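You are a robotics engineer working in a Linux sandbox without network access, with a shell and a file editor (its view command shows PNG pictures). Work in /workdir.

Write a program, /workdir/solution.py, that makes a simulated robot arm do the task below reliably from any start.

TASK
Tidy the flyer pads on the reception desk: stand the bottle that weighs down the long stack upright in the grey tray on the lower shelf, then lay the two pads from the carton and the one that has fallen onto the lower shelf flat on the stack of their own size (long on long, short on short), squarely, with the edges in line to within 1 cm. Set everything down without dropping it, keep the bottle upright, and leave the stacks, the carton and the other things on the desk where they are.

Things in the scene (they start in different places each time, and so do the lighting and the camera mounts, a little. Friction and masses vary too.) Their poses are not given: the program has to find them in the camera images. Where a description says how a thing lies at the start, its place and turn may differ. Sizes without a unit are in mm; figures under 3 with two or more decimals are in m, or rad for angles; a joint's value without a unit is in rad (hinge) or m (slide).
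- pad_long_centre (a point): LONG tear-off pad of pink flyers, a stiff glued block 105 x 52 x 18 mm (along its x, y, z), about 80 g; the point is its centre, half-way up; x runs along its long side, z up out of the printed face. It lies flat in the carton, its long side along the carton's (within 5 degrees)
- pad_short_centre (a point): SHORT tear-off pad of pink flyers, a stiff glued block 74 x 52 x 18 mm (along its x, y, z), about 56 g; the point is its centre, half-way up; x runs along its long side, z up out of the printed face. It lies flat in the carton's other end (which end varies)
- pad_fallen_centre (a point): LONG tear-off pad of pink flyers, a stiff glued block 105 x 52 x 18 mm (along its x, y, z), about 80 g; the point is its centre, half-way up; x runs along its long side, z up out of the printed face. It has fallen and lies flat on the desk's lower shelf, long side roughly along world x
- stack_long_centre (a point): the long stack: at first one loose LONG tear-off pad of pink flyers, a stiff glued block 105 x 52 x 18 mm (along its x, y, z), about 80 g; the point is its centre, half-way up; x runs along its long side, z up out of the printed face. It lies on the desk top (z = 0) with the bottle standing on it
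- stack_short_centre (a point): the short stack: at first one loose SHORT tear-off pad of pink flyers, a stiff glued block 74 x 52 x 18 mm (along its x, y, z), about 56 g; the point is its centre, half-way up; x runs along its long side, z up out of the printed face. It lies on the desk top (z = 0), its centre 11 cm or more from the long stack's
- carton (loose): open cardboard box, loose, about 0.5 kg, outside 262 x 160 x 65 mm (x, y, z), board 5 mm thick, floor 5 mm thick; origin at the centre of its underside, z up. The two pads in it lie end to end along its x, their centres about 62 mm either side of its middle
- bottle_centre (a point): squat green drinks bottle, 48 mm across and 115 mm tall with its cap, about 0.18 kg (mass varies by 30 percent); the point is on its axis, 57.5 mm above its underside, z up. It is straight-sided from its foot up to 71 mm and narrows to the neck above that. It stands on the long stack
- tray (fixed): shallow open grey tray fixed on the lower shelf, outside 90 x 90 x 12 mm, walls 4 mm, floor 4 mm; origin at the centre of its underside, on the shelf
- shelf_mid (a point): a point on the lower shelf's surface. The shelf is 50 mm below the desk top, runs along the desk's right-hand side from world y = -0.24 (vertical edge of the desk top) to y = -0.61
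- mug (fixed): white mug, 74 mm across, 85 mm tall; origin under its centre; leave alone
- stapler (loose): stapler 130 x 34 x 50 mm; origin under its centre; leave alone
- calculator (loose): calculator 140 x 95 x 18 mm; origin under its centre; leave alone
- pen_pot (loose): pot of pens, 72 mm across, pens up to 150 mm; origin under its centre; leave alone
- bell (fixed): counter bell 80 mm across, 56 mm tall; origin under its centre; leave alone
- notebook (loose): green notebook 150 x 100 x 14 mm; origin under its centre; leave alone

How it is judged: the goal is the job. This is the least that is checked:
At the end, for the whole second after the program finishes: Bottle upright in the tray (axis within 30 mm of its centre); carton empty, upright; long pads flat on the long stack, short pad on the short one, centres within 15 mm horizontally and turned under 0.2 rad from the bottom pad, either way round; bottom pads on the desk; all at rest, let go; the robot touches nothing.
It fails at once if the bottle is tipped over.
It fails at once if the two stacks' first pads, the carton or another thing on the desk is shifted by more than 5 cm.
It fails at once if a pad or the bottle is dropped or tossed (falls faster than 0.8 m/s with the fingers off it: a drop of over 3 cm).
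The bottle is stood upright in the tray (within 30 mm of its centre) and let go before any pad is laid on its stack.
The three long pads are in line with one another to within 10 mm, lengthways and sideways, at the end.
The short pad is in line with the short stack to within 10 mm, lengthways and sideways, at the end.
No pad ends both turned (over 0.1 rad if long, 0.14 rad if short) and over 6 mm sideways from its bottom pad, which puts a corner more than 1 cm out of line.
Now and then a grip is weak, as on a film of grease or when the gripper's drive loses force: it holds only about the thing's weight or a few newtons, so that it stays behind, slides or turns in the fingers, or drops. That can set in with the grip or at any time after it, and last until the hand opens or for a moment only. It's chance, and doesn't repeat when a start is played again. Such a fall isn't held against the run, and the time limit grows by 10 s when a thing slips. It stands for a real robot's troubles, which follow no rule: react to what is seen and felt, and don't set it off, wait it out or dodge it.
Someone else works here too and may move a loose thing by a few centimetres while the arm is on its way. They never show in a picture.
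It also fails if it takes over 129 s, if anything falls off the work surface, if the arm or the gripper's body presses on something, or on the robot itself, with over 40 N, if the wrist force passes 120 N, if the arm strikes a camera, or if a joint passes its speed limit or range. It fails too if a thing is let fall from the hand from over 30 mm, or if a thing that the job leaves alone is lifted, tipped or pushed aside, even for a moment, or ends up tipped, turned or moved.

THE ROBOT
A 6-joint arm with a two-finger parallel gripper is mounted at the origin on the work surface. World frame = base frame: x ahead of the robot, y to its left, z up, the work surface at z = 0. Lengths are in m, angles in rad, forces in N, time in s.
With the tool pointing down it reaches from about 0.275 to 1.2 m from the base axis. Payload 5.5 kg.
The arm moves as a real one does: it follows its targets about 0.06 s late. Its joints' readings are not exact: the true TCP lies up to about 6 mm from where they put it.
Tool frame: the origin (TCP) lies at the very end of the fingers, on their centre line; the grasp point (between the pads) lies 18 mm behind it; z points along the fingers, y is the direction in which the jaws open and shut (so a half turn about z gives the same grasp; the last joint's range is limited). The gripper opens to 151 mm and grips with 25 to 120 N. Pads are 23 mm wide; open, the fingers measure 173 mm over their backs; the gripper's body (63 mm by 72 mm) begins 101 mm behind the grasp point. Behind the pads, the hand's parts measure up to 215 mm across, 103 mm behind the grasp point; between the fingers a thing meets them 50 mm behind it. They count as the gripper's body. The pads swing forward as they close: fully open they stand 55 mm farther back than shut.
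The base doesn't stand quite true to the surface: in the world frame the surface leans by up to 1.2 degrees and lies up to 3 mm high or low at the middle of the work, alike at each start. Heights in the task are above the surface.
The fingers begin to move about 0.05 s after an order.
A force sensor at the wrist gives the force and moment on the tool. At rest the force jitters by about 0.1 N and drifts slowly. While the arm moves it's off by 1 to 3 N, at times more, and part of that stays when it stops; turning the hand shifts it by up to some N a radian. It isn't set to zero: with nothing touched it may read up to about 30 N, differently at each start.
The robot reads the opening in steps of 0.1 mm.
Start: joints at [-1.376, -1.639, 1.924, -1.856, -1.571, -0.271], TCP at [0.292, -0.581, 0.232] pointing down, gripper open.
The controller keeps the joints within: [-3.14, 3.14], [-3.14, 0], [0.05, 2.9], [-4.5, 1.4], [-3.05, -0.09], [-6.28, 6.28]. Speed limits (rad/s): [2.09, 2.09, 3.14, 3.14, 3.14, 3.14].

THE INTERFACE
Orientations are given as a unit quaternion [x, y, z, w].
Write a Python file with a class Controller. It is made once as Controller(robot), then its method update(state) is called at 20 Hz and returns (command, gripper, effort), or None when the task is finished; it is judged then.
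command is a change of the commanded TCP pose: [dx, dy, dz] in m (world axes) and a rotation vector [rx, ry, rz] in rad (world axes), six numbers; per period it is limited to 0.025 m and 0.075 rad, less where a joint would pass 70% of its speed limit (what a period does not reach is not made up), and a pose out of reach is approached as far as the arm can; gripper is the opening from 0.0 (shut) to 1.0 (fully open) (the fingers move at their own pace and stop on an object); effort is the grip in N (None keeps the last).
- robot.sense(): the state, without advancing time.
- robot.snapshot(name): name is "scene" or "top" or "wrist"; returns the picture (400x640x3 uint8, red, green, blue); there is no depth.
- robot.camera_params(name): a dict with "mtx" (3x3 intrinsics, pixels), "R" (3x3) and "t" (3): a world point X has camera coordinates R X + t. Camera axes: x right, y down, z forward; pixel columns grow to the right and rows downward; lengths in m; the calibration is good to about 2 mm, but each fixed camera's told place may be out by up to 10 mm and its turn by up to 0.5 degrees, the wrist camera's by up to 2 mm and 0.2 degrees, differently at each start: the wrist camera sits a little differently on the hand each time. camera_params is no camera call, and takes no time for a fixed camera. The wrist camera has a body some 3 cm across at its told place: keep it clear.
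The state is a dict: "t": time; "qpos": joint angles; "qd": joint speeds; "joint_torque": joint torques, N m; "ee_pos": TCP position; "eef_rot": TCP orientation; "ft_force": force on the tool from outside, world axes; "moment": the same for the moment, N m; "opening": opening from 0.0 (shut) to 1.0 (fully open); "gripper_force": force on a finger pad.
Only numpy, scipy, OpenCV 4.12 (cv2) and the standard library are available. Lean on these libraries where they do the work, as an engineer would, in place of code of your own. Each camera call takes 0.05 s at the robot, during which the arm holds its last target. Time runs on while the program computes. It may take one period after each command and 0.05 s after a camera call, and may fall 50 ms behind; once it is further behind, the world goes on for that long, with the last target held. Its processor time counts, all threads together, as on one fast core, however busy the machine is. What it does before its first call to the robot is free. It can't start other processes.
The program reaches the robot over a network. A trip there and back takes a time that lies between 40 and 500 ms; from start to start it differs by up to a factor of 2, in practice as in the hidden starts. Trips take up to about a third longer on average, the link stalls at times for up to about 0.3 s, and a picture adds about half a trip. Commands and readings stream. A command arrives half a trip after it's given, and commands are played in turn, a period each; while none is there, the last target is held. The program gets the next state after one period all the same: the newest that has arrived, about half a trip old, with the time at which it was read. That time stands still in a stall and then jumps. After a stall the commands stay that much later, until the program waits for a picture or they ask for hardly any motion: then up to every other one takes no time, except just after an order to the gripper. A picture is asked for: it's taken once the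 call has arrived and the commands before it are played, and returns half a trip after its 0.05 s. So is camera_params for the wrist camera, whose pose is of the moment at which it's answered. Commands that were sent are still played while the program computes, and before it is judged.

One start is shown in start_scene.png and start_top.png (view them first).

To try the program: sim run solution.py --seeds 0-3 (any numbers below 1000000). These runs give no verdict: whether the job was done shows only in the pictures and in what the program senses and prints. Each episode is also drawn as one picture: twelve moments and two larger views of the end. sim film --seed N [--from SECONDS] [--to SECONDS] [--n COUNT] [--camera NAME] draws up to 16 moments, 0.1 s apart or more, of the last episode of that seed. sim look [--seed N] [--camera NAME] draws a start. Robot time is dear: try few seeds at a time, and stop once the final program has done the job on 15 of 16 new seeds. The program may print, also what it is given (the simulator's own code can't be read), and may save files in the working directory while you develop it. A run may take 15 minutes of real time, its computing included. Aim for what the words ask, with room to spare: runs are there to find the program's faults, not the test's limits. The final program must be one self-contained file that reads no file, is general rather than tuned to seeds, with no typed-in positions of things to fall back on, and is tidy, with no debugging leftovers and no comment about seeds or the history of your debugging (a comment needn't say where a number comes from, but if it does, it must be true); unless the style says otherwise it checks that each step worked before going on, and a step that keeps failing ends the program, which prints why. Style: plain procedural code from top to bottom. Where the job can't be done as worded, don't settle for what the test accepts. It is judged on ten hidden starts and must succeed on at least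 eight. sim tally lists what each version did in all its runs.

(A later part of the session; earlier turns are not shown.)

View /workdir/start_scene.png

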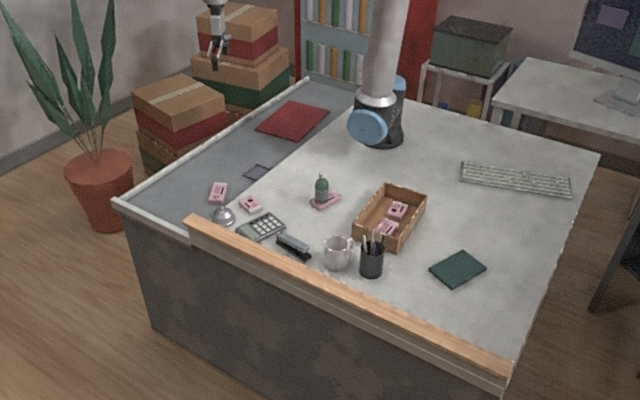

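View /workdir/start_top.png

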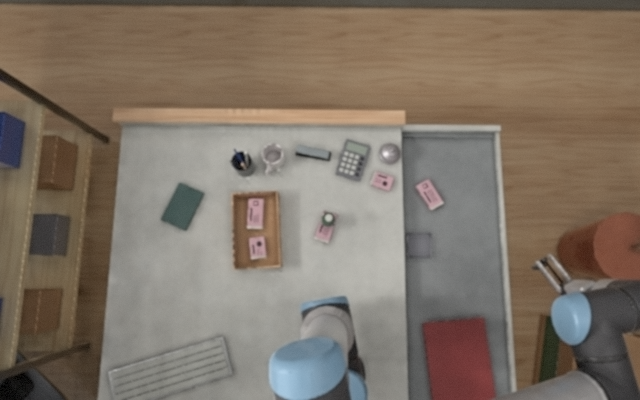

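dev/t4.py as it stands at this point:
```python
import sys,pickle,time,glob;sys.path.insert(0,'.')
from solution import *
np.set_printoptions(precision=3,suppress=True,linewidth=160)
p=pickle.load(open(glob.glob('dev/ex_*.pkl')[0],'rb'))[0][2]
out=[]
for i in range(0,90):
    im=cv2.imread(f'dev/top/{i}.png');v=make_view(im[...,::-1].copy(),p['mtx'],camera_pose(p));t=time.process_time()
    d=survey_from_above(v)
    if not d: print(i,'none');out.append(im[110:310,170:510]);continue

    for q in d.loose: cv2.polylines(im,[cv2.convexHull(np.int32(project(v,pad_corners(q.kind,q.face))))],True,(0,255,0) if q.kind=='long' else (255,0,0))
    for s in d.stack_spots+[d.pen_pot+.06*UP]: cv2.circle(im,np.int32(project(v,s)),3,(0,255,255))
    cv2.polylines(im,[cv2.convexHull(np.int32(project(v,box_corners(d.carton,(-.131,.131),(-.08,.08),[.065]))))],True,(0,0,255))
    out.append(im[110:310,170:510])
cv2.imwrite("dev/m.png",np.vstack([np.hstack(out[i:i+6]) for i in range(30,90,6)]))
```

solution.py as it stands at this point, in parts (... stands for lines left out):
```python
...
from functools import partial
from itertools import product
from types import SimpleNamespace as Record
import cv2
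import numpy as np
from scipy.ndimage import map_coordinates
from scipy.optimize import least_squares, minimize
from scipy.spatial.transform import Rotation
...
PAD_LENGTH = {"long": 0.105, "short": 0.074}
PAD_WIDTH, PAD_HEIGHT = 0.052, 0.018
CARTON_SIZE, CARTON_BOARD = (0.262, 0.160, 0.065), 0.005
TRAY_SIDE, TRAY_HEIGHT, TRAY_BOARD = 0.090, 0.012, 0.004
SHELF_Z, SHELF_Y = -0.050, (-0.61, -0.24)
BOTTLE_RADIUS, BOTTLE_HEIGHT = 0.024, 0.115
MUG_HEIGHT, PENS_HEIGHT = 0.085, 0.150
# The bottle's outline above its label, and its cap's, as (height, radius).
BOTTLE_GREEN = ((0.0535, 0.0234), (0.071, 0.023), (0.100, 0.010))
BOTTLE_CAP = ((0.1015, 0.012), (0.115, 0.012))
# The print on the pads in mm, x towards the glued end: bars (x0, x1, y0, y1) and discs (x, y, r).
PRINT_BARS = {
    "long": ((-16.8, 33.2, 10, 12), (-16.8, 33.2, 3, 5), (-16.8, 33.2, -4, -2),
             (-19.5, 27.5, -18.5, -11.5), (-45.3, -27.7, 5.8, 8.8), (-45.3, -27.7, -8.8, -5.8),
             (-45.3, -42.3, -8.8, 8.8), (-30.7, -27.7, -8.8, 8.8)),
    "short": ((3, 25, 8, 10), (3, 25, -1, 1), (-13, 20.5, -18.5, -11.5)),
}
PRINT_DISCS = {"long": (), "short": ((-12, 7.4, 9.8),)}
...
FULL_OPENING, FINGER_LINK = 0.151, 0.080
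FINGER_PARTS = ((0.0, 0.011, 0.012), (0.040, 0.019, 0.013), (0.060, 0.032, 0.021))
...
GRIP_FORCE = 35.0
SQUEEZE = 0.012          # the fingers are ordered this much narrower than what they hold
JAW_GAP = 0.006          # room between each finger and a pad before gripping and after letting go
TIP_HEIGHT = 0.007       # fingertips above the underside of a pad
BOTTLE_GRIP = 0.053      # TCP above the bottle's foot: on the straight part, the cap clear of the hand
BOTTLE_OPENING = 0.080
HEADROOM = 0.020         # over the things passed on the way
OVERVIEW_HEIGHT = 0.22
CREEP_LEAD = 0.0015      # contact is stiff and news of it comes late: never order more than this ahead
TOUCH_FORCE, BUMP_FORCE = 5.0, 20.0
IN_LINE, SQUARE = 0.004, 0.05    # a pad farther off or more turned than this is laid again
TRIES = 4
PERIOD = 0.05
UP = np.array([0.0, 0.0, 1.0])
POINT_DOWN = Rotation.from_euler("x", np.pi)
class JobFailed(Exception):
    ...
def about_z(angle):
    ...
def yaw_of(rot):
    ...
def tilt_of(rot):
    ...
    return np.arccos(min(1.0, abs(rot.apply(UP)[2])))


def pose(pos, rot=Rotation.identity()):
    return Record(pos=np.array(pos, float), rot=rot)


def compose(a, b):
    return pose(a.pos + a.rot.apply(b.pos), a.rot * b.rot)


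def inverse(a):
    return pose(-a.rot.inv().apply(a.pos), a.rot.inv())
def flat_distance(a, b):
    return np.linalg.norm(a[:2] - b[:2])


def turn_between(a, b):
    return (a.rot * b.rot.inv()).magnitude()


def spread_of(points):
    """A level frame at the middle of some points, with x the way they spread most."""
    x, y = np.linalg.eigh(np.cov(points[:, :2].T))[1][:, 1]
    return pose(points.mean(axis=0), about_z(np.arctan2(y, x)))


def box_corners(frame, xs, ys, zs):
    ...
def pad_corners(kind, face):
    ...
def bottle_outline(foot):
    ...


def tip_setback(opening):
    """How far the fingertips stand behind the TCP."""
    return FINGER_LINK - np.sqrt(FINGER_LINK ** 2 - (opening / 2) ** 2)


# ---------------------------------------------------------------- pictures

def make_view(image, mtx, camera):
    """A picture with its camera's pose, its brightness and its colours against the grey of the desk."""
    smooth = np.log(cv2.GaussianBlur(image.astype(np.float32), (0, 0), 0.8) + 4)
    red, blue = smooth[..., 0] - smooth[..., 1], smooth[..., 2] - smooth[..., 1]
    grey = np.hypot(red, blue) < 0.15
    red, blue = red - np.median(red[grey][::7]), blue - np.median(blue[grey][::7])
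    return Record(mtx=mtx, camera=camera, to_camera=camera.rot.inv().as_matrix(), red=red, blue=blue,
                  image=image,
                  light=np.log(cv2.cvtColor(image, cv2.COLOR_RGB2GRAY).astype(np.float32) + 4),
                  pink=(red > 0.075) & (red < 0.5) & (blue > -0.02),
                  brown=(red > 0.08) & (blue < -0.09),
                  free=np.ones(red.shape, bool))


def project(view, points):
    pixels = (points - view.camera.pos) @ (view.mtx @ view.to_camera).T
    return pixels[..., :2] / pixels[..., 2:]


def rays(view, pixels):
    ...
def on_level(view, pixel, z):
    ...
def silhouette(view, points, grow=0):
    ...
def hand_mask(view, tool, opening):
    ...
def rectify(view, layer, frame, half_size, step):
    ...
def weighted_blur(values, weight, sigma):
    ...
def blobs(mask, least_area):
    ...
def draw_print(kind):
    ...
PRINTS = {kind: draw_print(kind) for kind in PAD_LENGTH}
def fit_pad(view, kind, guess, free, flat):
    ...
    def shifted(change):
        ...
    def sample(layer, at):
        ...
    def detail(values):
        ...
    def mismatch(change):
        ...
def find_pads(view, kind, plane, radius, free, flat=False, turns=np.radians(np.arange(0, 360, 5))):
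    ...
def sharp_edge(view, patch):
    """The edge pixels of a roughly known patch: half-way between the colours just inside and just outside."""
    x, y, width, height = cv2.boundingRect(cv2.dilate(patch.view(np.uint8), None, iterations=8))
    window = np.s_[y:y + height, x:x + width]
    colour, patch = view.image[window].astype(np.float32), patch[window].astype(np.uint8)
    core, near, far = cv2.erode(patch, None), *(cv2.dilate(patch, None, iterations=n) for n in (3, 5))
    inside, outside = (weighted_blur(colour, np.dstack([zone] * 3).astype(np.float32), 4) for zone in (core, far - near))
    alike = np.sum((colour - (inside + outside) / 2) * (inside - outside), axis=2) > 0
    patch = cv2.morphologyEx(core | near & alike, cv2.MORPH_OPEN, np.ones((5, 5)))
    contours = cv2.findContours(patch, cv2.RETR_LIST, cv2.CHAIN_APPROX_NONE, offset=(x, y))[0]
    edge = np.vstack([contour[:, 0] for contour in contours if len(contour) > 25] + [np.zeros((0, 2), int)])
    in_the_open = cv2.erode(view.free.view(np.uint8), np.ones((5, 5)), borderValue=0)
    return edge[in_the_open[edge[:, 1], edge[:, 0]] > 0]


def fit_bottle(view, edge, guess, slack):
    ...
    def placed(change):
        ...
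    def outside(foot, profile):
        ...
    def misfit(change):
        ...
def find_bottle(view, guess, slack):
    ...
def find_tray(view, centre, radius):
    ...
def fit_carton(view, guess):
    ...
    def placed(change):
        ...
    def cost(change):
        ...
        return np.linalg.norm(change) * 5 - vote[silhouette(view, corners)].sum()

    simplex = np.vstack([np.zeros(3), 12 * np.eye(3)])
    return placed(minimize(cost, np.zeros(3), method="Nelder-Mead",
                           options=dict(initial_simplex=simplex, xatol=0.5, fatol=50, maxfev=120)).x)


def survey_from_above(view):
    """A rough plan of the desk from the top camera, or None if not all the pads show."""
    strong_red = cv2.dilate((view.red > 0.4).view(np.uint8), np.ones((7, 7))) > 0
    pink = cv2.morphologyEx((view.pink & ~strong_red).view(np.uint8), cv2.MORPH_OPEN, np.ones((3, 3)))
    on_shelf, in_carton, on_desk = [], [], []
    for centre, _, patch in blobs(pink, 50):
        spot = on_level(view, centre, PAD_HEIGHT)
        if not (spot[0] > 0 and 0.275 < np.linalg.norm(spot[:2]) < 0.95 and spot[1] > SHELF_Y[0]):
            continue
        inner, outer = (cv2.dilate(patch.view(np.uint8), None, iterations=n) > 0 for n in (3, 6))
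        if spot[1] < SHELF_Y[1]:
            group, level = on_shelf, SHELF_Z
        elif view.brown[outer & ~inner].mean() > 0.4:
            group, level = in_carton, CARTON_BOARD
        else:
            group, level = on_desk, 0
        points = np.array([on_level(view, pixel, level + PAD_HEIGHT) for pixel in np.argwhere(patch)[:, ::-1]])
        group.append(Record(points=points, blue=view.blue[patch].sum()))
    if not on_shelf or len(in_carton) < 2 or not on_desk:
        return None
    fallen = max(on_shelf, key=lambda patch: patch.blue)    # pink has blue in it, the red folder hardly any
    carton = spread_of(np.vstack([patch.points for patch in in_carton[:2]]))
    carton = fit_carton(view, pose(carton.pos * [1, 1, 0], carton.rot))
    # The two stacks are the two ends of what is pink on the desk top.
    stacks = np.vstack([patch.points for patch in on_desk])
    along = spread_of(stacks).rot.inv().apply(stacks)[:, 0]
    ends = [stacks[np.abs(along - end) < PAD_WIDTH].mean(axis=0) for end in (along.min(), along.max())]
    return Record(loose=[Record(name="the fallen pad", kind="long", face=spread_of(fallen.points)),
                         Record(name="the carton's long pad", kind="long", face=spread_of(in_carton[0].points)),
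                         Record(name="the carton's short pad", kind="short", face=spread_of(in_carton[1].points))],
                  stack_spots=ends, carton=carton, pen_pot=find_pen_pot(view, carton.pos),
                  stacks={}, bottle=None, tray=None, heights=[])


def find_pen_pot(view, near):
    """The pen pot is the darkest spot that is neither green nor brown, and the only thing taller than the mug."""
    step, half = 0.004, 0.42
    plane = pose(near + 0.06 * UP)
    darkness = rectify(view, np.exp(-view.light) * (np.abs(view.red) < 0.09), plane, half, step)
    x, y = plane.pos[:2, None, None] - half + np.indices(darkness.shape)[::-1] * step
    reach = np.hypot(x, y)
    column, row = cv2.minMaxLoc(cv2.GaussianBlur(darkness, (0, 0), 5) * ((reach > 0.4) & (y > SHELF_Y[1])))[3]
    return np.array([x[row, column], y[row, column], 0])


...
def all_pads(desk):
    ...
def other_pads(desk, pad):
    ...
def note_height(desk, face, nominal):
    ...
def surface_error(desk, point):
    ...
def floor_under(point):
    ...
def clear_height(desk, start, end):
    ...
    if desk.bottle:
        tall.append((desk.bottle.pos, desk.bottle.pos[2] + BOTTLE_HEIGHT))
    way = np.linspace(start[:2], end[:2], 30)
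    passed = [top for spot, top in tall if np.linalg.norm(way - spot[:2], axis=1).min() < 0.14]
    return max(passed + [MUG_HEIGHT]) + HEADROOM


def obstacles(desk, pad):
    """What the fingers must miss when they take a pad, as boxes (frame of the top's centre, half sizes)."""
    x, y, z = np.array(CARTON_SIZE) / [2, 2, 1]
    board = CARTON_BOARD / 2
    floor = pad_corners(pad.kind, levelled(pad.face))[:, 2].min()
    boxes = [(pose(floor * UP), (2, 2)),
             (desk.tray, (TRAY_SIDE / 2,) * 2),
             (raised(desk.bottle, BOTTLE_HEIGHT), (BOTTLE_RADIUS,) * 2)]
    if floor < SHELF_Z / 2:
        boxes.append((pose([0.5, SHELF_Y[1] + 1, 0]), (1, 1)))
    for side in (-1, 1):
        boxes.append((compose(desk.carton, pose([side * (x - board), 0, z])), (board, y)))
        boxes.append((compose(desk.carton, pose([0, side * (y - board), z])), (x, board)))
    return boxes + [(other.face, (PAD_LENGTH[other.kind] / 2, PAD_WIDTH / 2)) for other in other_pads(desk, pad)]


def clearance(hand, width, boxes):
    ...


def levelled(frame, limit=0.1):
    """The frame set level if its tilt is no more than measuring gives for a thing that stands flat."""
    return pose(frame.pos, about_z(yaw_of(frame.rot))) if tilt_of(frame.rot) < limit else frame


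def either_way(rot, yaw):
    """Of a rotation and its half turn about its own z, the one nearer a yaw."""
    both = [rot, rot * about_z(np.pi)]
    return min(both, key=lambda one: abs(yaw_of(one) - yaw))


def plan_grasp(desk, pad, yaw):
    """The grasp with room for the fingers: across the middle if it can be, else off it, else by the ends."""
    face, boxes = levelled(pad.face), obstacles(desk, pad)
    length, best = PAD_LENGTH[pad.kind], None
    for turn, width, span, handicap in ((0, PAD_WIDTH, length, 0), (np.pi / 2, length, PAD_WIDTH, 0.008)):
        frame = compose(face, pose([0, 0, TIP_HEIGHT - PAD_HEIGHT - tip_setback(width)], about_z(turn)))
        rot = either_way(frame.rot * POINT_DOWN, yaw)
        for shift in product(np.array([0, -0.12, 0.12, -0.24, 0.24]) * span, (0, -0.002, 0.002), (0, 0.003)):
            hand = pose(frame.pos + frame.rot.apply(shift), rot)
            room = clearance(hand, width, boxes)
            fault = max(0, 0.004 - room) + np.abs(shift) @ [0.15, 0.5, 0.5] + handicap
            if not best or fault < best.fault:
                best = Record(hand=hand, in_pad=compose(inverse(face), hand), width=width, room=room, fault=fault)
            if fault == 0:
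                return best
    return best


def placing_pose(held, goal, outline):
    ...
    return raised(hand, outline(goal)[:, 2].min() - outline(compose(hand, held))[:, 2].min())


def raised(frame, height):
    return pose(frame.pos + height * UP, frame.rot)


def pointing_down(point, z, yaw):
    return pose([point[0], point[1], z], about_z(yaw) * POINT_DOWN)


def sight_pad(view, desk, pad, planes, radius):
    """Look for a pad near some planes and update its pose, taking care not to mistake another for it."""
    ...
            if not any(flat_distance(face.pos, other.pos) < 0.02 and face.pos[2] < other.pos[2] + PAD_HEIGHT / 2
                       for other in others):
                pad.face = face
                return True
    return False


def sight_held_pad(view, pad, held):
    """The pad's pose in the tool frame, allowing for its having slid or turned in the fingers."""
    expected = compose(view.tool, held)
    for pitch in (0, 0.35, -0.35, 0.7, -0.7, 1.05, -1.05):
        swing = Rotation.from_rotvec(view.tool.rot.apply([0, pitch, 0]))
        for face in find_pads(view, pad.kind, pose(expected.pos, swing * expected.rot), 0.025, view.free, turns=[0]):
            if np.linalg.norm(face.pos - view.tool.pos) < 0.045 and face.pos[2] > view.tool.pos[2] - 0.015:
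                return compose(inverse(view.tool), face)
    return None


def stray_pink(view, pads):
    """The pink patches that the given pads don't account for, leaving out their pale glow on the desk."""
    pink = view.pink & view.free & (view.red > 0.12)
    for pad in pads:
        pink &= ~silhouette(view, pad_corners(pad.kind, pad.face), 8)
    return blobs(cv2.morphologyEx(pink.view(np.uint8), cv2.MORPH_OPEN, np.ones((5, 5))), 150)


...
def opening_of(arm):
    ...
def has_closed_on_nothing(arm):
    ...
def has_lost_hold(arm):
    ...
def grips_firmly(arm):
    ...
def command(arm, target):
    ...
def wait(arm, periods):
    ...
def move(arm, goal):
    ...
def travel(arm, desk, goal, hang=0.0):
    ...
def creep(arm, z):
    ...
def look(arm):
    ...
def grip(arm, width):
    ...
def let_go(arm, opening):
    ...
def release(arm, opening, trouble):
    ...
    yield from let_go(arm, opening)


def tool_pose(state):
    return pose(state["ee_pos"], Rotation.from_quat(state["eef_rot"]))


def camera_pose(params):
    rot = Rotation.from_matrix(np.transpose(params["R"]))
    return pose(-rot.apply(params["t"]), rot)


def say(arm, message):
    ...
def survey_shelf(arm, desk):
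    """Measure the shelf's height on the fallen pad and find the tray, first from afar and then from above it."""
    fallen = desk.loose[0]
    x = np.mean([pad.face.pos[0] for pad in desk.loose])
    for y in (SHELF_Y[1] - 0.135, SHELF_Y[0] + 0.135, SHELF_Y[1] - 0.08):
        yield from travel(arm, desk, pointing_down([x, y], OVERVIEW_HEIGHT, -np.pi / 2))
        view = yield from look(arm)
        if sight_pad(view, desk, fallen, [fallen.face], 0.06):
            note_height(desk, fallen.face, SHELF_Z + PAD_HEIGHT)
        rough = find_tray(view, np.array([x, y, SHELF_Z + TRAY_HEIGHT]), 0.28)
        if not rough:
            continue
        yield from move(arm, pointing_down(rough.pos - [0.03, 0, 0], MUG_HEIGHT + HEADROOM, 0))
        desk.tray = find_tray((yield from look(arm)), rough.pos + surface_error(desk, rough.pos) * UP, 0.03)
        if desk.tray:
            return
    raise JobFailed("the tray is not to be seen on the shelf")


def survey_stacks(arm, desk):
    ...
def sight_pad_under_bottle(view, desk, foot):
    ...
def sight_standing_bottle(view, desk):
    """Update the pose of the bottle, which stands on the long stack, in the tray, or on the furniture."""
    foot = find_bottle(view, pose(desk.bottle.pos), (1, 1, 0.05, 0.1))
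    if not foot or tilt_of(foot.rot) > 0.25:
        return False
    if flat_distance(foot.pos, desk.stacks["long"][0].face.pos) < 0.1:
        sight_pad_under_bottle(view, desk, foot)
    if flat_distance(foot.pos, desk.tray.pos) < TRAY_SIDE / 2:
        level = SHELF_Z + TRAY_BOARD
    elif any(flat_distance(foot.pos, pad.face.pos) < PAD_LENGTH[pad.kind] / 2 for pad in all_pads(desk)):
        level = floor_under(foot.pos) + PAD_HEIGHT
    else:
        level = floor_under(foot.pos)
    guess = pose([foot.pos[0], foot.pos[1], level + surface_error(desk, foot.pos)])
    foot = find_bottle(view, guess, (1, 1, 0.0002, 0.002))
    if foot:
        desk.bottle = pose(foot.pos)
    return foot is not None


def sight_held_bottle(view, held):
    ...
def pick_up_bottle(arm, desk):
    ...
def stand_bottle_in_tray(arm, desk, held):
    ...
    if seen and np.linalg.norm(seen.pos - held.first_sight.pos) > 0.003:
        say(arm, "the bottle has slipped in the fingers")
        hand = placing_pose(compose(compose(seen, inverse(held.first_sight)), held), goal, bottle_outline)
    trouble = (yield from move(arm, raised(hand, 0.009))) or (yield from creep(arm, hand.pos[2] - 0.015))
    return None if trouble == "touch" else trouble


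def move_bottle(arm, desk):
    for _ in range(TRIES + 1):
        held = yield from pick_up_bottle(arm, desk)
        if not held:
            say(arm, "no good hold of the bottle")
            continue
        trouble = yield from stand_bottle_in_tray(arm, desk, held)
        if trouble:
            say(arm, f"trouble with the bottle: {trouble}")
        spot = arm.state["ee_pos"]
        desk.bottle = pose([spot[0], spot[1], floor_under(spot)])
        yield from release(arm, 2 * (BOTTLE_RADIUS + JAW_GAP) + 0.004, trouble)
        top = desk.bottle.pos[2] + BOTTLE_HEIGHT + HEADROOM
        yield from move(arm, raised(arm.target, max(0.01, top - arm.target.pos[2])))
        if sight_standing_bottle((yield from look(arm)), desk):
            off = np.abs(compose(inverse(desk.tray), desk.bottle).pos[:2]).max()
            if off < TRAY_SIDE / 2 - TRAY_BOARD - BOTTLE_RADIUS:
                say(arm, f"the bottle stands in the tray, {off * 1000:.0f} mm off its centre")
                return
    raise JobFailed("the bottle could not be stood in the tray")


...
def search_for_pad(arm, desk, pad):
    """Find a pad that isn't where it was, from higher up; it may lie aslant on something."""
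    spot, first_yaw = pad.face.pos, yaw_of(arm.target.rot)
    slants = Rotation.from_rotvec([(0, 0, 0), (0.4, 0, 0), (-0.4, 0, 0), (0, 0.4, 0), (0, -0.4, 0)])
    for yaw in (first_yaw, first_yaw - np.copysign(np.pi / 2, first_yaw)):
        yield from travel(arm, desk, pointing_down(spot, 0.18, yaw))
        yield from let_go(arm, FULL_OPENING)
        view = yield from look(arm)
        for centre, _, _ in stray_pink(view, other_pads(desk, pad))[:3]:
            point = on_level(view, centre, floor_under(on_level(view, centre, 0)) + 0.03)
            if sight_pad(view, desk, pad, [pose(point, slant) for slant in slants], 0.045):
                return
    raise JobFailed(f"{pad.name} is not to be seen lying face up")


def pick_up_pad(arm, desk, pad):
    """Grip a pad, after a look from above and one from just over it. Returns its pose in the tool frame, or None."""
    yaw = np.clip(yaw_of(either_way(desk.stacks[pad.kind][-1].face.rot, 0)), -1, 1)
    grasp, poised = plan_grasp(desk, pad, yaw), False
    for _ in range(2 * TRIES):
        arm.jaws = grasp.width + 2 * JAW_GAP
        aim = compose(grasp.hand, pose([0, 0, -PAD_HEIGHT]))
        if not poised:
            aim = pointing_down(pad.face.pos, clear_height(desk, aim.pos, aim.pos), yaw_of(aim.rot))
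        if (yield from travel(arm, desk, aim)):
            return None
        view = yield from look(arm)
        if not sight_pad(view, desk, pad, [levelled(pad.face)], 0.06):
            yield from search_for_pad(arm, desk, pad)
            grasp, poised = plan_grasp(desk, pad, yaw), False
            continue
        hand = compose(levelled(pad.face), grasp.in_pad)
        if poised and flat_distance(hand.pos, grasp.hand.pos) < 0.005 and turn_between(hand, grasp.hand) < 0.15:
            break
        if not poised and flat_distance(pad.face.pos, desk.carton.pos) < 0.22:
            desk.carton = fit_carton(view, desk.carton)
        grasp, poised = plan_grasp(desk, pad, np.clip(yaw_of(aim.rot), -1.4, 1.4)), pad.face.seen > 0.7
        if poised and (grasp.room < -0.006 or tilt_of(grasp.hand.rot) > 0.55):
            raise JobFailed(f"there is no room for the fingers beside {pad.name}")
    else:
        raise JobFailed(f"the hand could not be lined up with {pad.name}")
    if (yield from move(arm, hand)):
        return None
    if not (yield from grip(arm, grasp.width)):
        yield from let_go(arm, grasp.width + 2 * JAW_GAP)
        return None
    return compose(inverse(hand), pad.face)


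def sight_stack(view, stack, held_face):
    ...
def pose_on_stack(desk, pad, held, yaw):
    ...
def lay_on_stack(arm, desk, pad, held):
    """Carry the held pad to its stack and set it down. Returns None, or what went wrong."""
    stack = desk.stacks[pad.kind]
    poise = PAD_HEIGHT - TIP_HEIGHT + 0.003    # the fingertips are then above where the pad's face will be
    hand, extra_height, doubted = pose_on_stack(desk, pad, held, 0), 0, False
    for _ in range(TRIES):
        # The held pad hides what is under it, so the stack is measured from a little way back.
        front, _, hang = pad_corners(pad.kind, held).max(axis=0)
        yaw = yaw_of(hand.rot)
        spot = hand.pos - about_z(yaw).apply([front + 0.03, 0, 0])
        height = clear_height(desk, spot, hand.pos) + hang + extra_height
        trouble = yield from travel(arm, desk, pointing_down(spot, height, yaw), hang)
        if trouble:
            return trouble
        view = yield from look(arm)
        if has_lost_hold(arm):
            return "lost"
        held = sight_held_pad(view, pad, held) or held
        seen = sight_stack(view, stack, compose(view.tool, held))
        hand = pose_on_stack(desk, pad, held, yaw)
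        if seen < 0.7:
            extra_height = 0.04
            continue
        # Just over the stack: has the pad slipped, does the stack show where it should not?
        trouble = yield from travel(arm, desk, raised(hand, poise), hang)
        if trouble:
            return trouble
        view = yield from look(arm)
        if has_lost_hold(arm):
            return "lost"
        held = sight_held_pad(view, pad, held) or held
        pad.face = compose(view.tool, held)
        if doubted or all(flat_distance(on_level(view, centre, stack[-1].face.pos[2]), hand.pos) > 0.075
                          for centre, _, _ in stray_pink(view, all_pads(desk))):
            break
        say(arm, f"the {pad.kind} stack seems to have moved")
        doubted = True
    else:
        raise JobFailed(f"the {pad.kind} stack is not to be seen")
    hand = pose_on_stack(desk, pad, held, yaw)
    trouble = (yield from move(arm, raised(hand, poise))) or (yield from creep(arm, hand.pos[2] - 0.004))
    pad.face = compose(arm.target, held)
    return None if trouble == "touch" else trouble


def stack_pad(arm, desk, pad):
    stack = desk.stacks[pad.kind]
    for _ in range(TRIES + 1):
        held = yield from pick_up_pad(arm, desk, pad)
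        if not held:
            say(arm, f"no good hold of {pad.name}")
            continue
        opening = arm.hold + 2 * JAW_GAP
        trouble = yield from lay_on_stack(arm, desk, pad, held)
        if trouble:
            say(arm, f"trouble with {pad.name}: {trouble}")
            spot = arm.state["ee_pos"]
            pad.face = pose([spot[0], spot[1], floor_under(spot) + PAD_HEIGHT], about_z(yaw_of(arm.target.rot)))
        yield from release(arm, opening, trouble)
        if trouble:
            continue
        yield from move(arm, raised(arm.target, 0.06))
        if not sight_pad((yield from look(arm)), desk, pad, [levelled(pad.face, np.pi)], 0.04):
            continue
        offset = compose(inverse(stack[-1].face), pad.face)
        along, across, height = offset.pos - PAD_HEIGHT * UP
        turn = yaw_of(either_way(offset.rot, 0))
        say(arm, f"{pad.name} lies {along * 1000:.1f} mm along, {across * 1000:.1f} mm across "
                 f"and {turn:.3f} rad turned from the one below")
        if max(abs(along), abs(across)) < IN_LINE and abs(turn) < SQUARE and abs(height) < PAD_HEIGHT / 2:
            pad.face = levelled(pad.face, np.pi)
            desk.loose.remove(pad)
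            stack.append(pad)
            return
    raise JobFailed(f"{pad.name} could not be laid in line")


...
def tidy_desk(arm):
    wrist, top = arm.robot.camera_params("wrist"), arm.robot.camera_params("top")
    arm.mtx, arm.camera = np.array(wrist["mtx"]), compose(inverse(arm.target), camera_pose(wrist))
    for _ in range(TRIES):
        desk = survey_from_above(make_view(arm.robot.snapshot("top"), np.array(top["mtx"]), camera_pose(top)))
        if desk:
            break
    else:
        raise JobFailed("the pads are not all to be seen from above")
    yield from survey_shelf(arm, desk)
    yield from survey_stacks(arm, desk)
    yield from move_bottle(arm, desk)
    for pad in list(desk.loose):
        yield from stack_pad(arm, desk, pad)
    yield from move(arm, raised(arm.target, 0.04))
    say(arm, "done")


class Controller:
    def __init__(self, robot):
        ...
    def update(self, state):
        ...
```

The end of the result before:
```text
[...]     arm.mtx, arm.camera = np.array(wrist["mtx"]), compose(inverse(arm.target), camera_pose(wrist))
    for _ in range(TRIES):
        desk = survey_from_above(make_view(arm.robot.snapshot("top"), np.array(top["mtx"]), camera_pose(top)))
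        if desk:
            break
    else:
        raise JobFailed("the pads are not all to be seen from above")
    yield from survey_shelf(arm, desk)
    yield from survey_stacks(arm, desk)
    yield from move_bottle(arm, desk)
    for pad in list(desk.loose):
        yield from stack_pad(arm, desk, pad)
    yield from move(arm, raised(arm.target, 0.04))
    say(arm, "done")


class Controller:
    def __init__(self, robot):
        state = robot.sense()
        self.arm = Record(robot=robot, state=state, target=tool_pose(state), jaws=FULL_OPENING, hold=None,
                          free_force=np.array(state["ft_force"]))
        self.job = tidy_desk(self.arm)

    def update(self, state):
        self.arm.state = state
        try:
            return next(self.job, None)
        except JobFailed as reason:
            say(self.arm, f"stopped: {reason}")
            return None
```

```bash
cd /workdir; python3 - <<'E'
exec(open('/workdir/dev/ed.py').read())
rep("fault = max(0, 0.004 - room) + np.abs(shift)","fault = max(0, 0.004 - room) + 4 * max(0, 0.001 - room) + np.abs(shift)")
rep("grasp.room < -0.006","grasp.room < -0.003")
rep("    return pixels[..., :2] / pixels[..., 2:]","    return np.clip(pixels[..., :2] / np.maximum(pixels[..., 2:], 0.01), -5000, 5000)")
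rep('''    foot = find_bottle(view, guess, (1, 1, 0.0002, 0.002))
    if foot:
        desk.bottle = pose(foot.pos)
    return foot is not None
''','''    if abs(foot.pos[2] - guess.pos[2]) > 0.03:
        return False
    desk.bottle = pose((find_bottle(view, guess, (1, 1, 0.0002, 0.002)) or guess).pos)
    return True
''')
rep('''red=red, blue=blue,
                  image=image,
                  light=''','''image=image,
                  red=red, blue=blue, light=''')
rep('''    inside, outside = (weighted_blur(colour, np.dstack([zone] * 3).astype(np.float32), 4) for zone in (core, far - near))
''','''    inside, outside = (weighted_blur(colour, np.dstack([zone] * 3).astype(np.float32), 4)
                       for zone in (core, far - near))
''')
rep("The pen pot is the darkest spot that is neither green nor brown, and the only thing taller than the mug.","The pen pot, whose pens stand higher than the mug: the darkest spot that is neither green nor brown.")
rep("# The bottle's outline above its label, and its cap's, as (height, radius).","# The outline that the bottle shows above its label, and its cap's, as (height, radius).")
def cut(name):
    global s
    i=s.index(f"def {name}(");j=s.index("\n\n\n",i)+3;t=s[i:j];s=s[:i]+s[j:];return t
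moved=''.join(cut(n) for n in("raised","pointing_down","levelled","either_way"))
rep("def spread_of(",moved+"def spread_of(")
t=cut("find_pen_pot");rep("def survey_from_above(",t+"def survey_from_above(")
t=cut("tool_pose")+cut("camera_pose");rep("def compose(",t+"def compose(")
t=cut("sight_pad")+cut("sight_held_pad")+cut("stray_pink")
rep("def obstacles(",t+"# ---------------------------------------------------------------- planning the hand's poses\n\ndef obstacles(")
rep("pose([0.5, SHELF_Y[1] + 1, 0]), (1, 1))","pose([0, SHELF_Y[1] + 2, 0]), (2, 2))")
rep("def move_bottle(arm, desk):\n",'def move_bottle(arm, desk):\n    """Take the bottle to the tray, again and again until it is seen standing there."""\n')
rep("def stack_pad(arm, desk, pad):\n",'def stack_pad(arm, desk, pad):\n    """Take a pad to its stack, again and again until it is seen lying in line."""\n')
rep("# ---------------------------------------------------------------- pictures\n\ndef make_view(image, mtx, camera):\n    \"\"\"A picture with its camera's pose, its brightness and its colours against the grey of the desk.\"\"\"",
"# ---------------------------------------------------------------- pictures\n\ndef make_view(image, mtx, camera):\n    \"\"\"A picture with its camera's pose and its layers.\n\n    red, blue: log ratios to green, zero for grey; light: log brightness; free: not hidden by the hand.\n    \"\"\"")
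save()
E
awk 'length>120{print FILENAME": "FNR}' solution.py; python3 -m pyflakes solution.py 2>&1 | head -3; python3 dev/t4.py; md5sum solution.py; sim run solution.py --seeds 100-107
```

```text
2e605feedcb27d239941487c89291cf7  solution.py
seed 100: ran (69.98 s, 2.52 s of it while the program computed)
  peaks (forces smoothed over 0.04 s; joint_speed as a share of its limit): {'wrist_N': 31.91, 'joint_speed': 0.39}
  printed:
      22.7 s  the bottle stands in the tray, 1 mm off its centre
      38.1 s  the fallen pad lies 0.1 mm along, 0.1 mm across and -0.001 rad turned from the one below
      52.5 s  the carton's long pad lies -0.3 mm along, -0.0 mm across and -0.002 rad turned from the one below
      68.0 s  the carton's short pad lies 0.2 mm along, -0.2 mm across and 0.001 rad turned from the one below
      68.4 s  done
seed 101: ran (85.27 s, 3.15 s of it while the program computed)
  peaks (forces smoothed over 0.04 s; joint_speed as a share of its limit): {'wrist_N': 23.1, 'joint_speed': 0.61}
  printed:
      24.0 s  the bottle stands in the tray, 1 mm off its centre
      29.1 s  trouble with the fallen pad: lost
      44.8 s  the fallen pad lies 0.4 mm along, 0.2 mm across and 0.001 rad turned from the one below
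      50.7 s  trouble with the carton's long pad: lost
      67.3 s  the carton's long pad lies -0.0 mm along, 0.3 mm across and -0.003 rad turned from the one below
      83.1 s  the carton's short pad lies 0.3 mm along, -0.1 mm across and -0.001 rad turned from the one below
      83.6 s  done
seed 102: ran (69.58 s, 2.53 s of it while the program computed)
  peaks (forces smoothed over 0.04 s; joint_speed as a share of its limit): {'wrist_N': 22.23, 'joint_speed': 0.58}; upsets: ['pad_fallen was moved 26 mm at 4.3 s']
  printed:
      22.0 s  the bottle stands in the tray, 1 mm off its centre
      37.8 s  the fallen pad lies 0.0 mm along, -0.1 mm across and 0.000 rad turned from the one below
      52.3 s  the carton's long pad lies 0.2 mm along, 0.2 mm across and 0.000 rad turned from the one below
      67.5 s  the carton's short pad lies 0.1 mm along, -0.1 mm across and -0.004 rad turned from the one below
      68.0 s  done
seed 103: ran (86.47 s, 3.7 s of it while the program computed)
  peaks (forces smoothed over 0.04 s; joint_speed as a share of its limit): {'wrist_N': 25.26, 'joint_speed': 0.45}; upsets: ['pad_fallen was moved 18 mm at 10.9 s']
  printed:
      22.8 s  the bottle stands in the tray, 0 mm off its centre
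      28.2 s  trouble with the fallen pad: lost
      43.4 s  the fallen pad lies 0.1 mm along, 0.1 mm across and 0.001 rad turned from the one below
      62.2 s  the carton's long pad lies 0.2 mm along, 0.2 mm across and 0.001 rad turned from the one below
      69.1 s  trouble with the carton's short pad: lost
      84.4 s  the carton's short pad lies -0.0 mm along, 0.1 mm across and 0.002 rad turned from the one below
      84.8 s  done
seed 104: ran (81.76 s, 2.62 s of it while the program computed)
  peaks (forces smoothed over 0.04 s; joint_speed as a share of its limit): {'wrist_N': 27.77, 'joint_speed': 0.52}
  printed:
      25.0 s  the bottle stands in the tray, 1 mm off its centre
      43.2 s  the fallen pad lies 0.1 mm along, 0.0 mm across and -0.001 rad turned from the one below
      60.8 s  the carton's long pad lies -0.5 mm along, 0.1 mm across and 0.001 rad turned from the one below
      79.6 s  the carton's short pad lies -0.8 mm along, 0.1 mm across and -0.007 rad turned from the one below
      80.0 s  done
seed 105: ran (89.62 s, 3.29 s of it while the program computed)
  peaks (forces smoothed over 0.04 s; joint_speed as a share of its limit): {'wrist_N': 26.23, 'joint_speed': 0.43}; upsets: ['pad_fallen was moved 29 mm at 5.2 s']
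  printed:
      17.1 s  no good hold of the bottle
      25.2 s  no good hold of the bottle
      39.0 s  the bottle stands in the tray, 1 mm off its centre
      55.7 s  the fallen pad lies -0.3 mm along, -0.2 mm across and -0.002 rad turned from the one below
      71.3 s  the carton's long pad lies -0.5 mm along, -0.2 mm across and -0.004 rad turned from the one below
      87.6 s  the carton's short pad lies 0.2 mm along, -0.1 mm across and -0.006 rad turned from the one below
      88.0 s  done
seed 106: ran (71.03 s, 2.35 s of it while the program computed)
  peaks (forces smoothed over 0.04 s; joint_speed as a share of its limit): {'wrist_N': 23.2, 'joint_speed': 0.53}
  printed:
      20.4 s  the bottle stands in the tray, 1 mm off its centre
      34.7 s  the fallen pad lies 0.1 mm along, -0.2 mm across and 0.001 rad turned from the one below
      51.4 s  the carton's long pad lies 0.1 mm along, 0.1 mm across and 0.001 rad turned from the one below
      69.0 s  the carton's short pad lies 0.6 mm along, 0.3 mm across and -0.000 rad turned from the one below
      69.5 s  done
seed 107: ran (82.32 s, 2.62 s of it while the program computed)
  peaks (forces smoothed over 0.04 s; joint_speed as a share of its limit): {'wrist_N': 26.86, 'joint_speed': 0.61}
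  printed:
      26.6 s  the bottle stands in the tray, 1 mm off its centre
      44.3 s  the fallen pad lies 0.1 mm along, 0.2 mm across and -0.005 rad turned from the one below
      62.3 s  the carton's long pad lies -0.4 mm along, 0.1 mm across and 0.002 rad turned from the one below
      80.1 s  the carton's short pad lies -0.3 mm along, 0.1 mm across and -0.000 rad turned from the one below
      80.6 s  done
seed 100 drawn, picture: /workdir/pics/film_35_100.png
seed 101 drawn, picture: /workdir/pics/film_35_101.png
seed 102 drawn, picture: /workdir/pics/film_35_102.png
seed 103 drawn, picture: /workdir/pics/film_35_103.png
seed 104 drawn, picture: /workdir/pics/film_35_104.png
seed 105 drawn, picture: /workdir/pics/film_35_105.png
seed 106 drawn, picture: /workdir/pics/film_35_106.png
seed 107 drawn, picture: /workdir/pics/film_35_107.png
8 run
```

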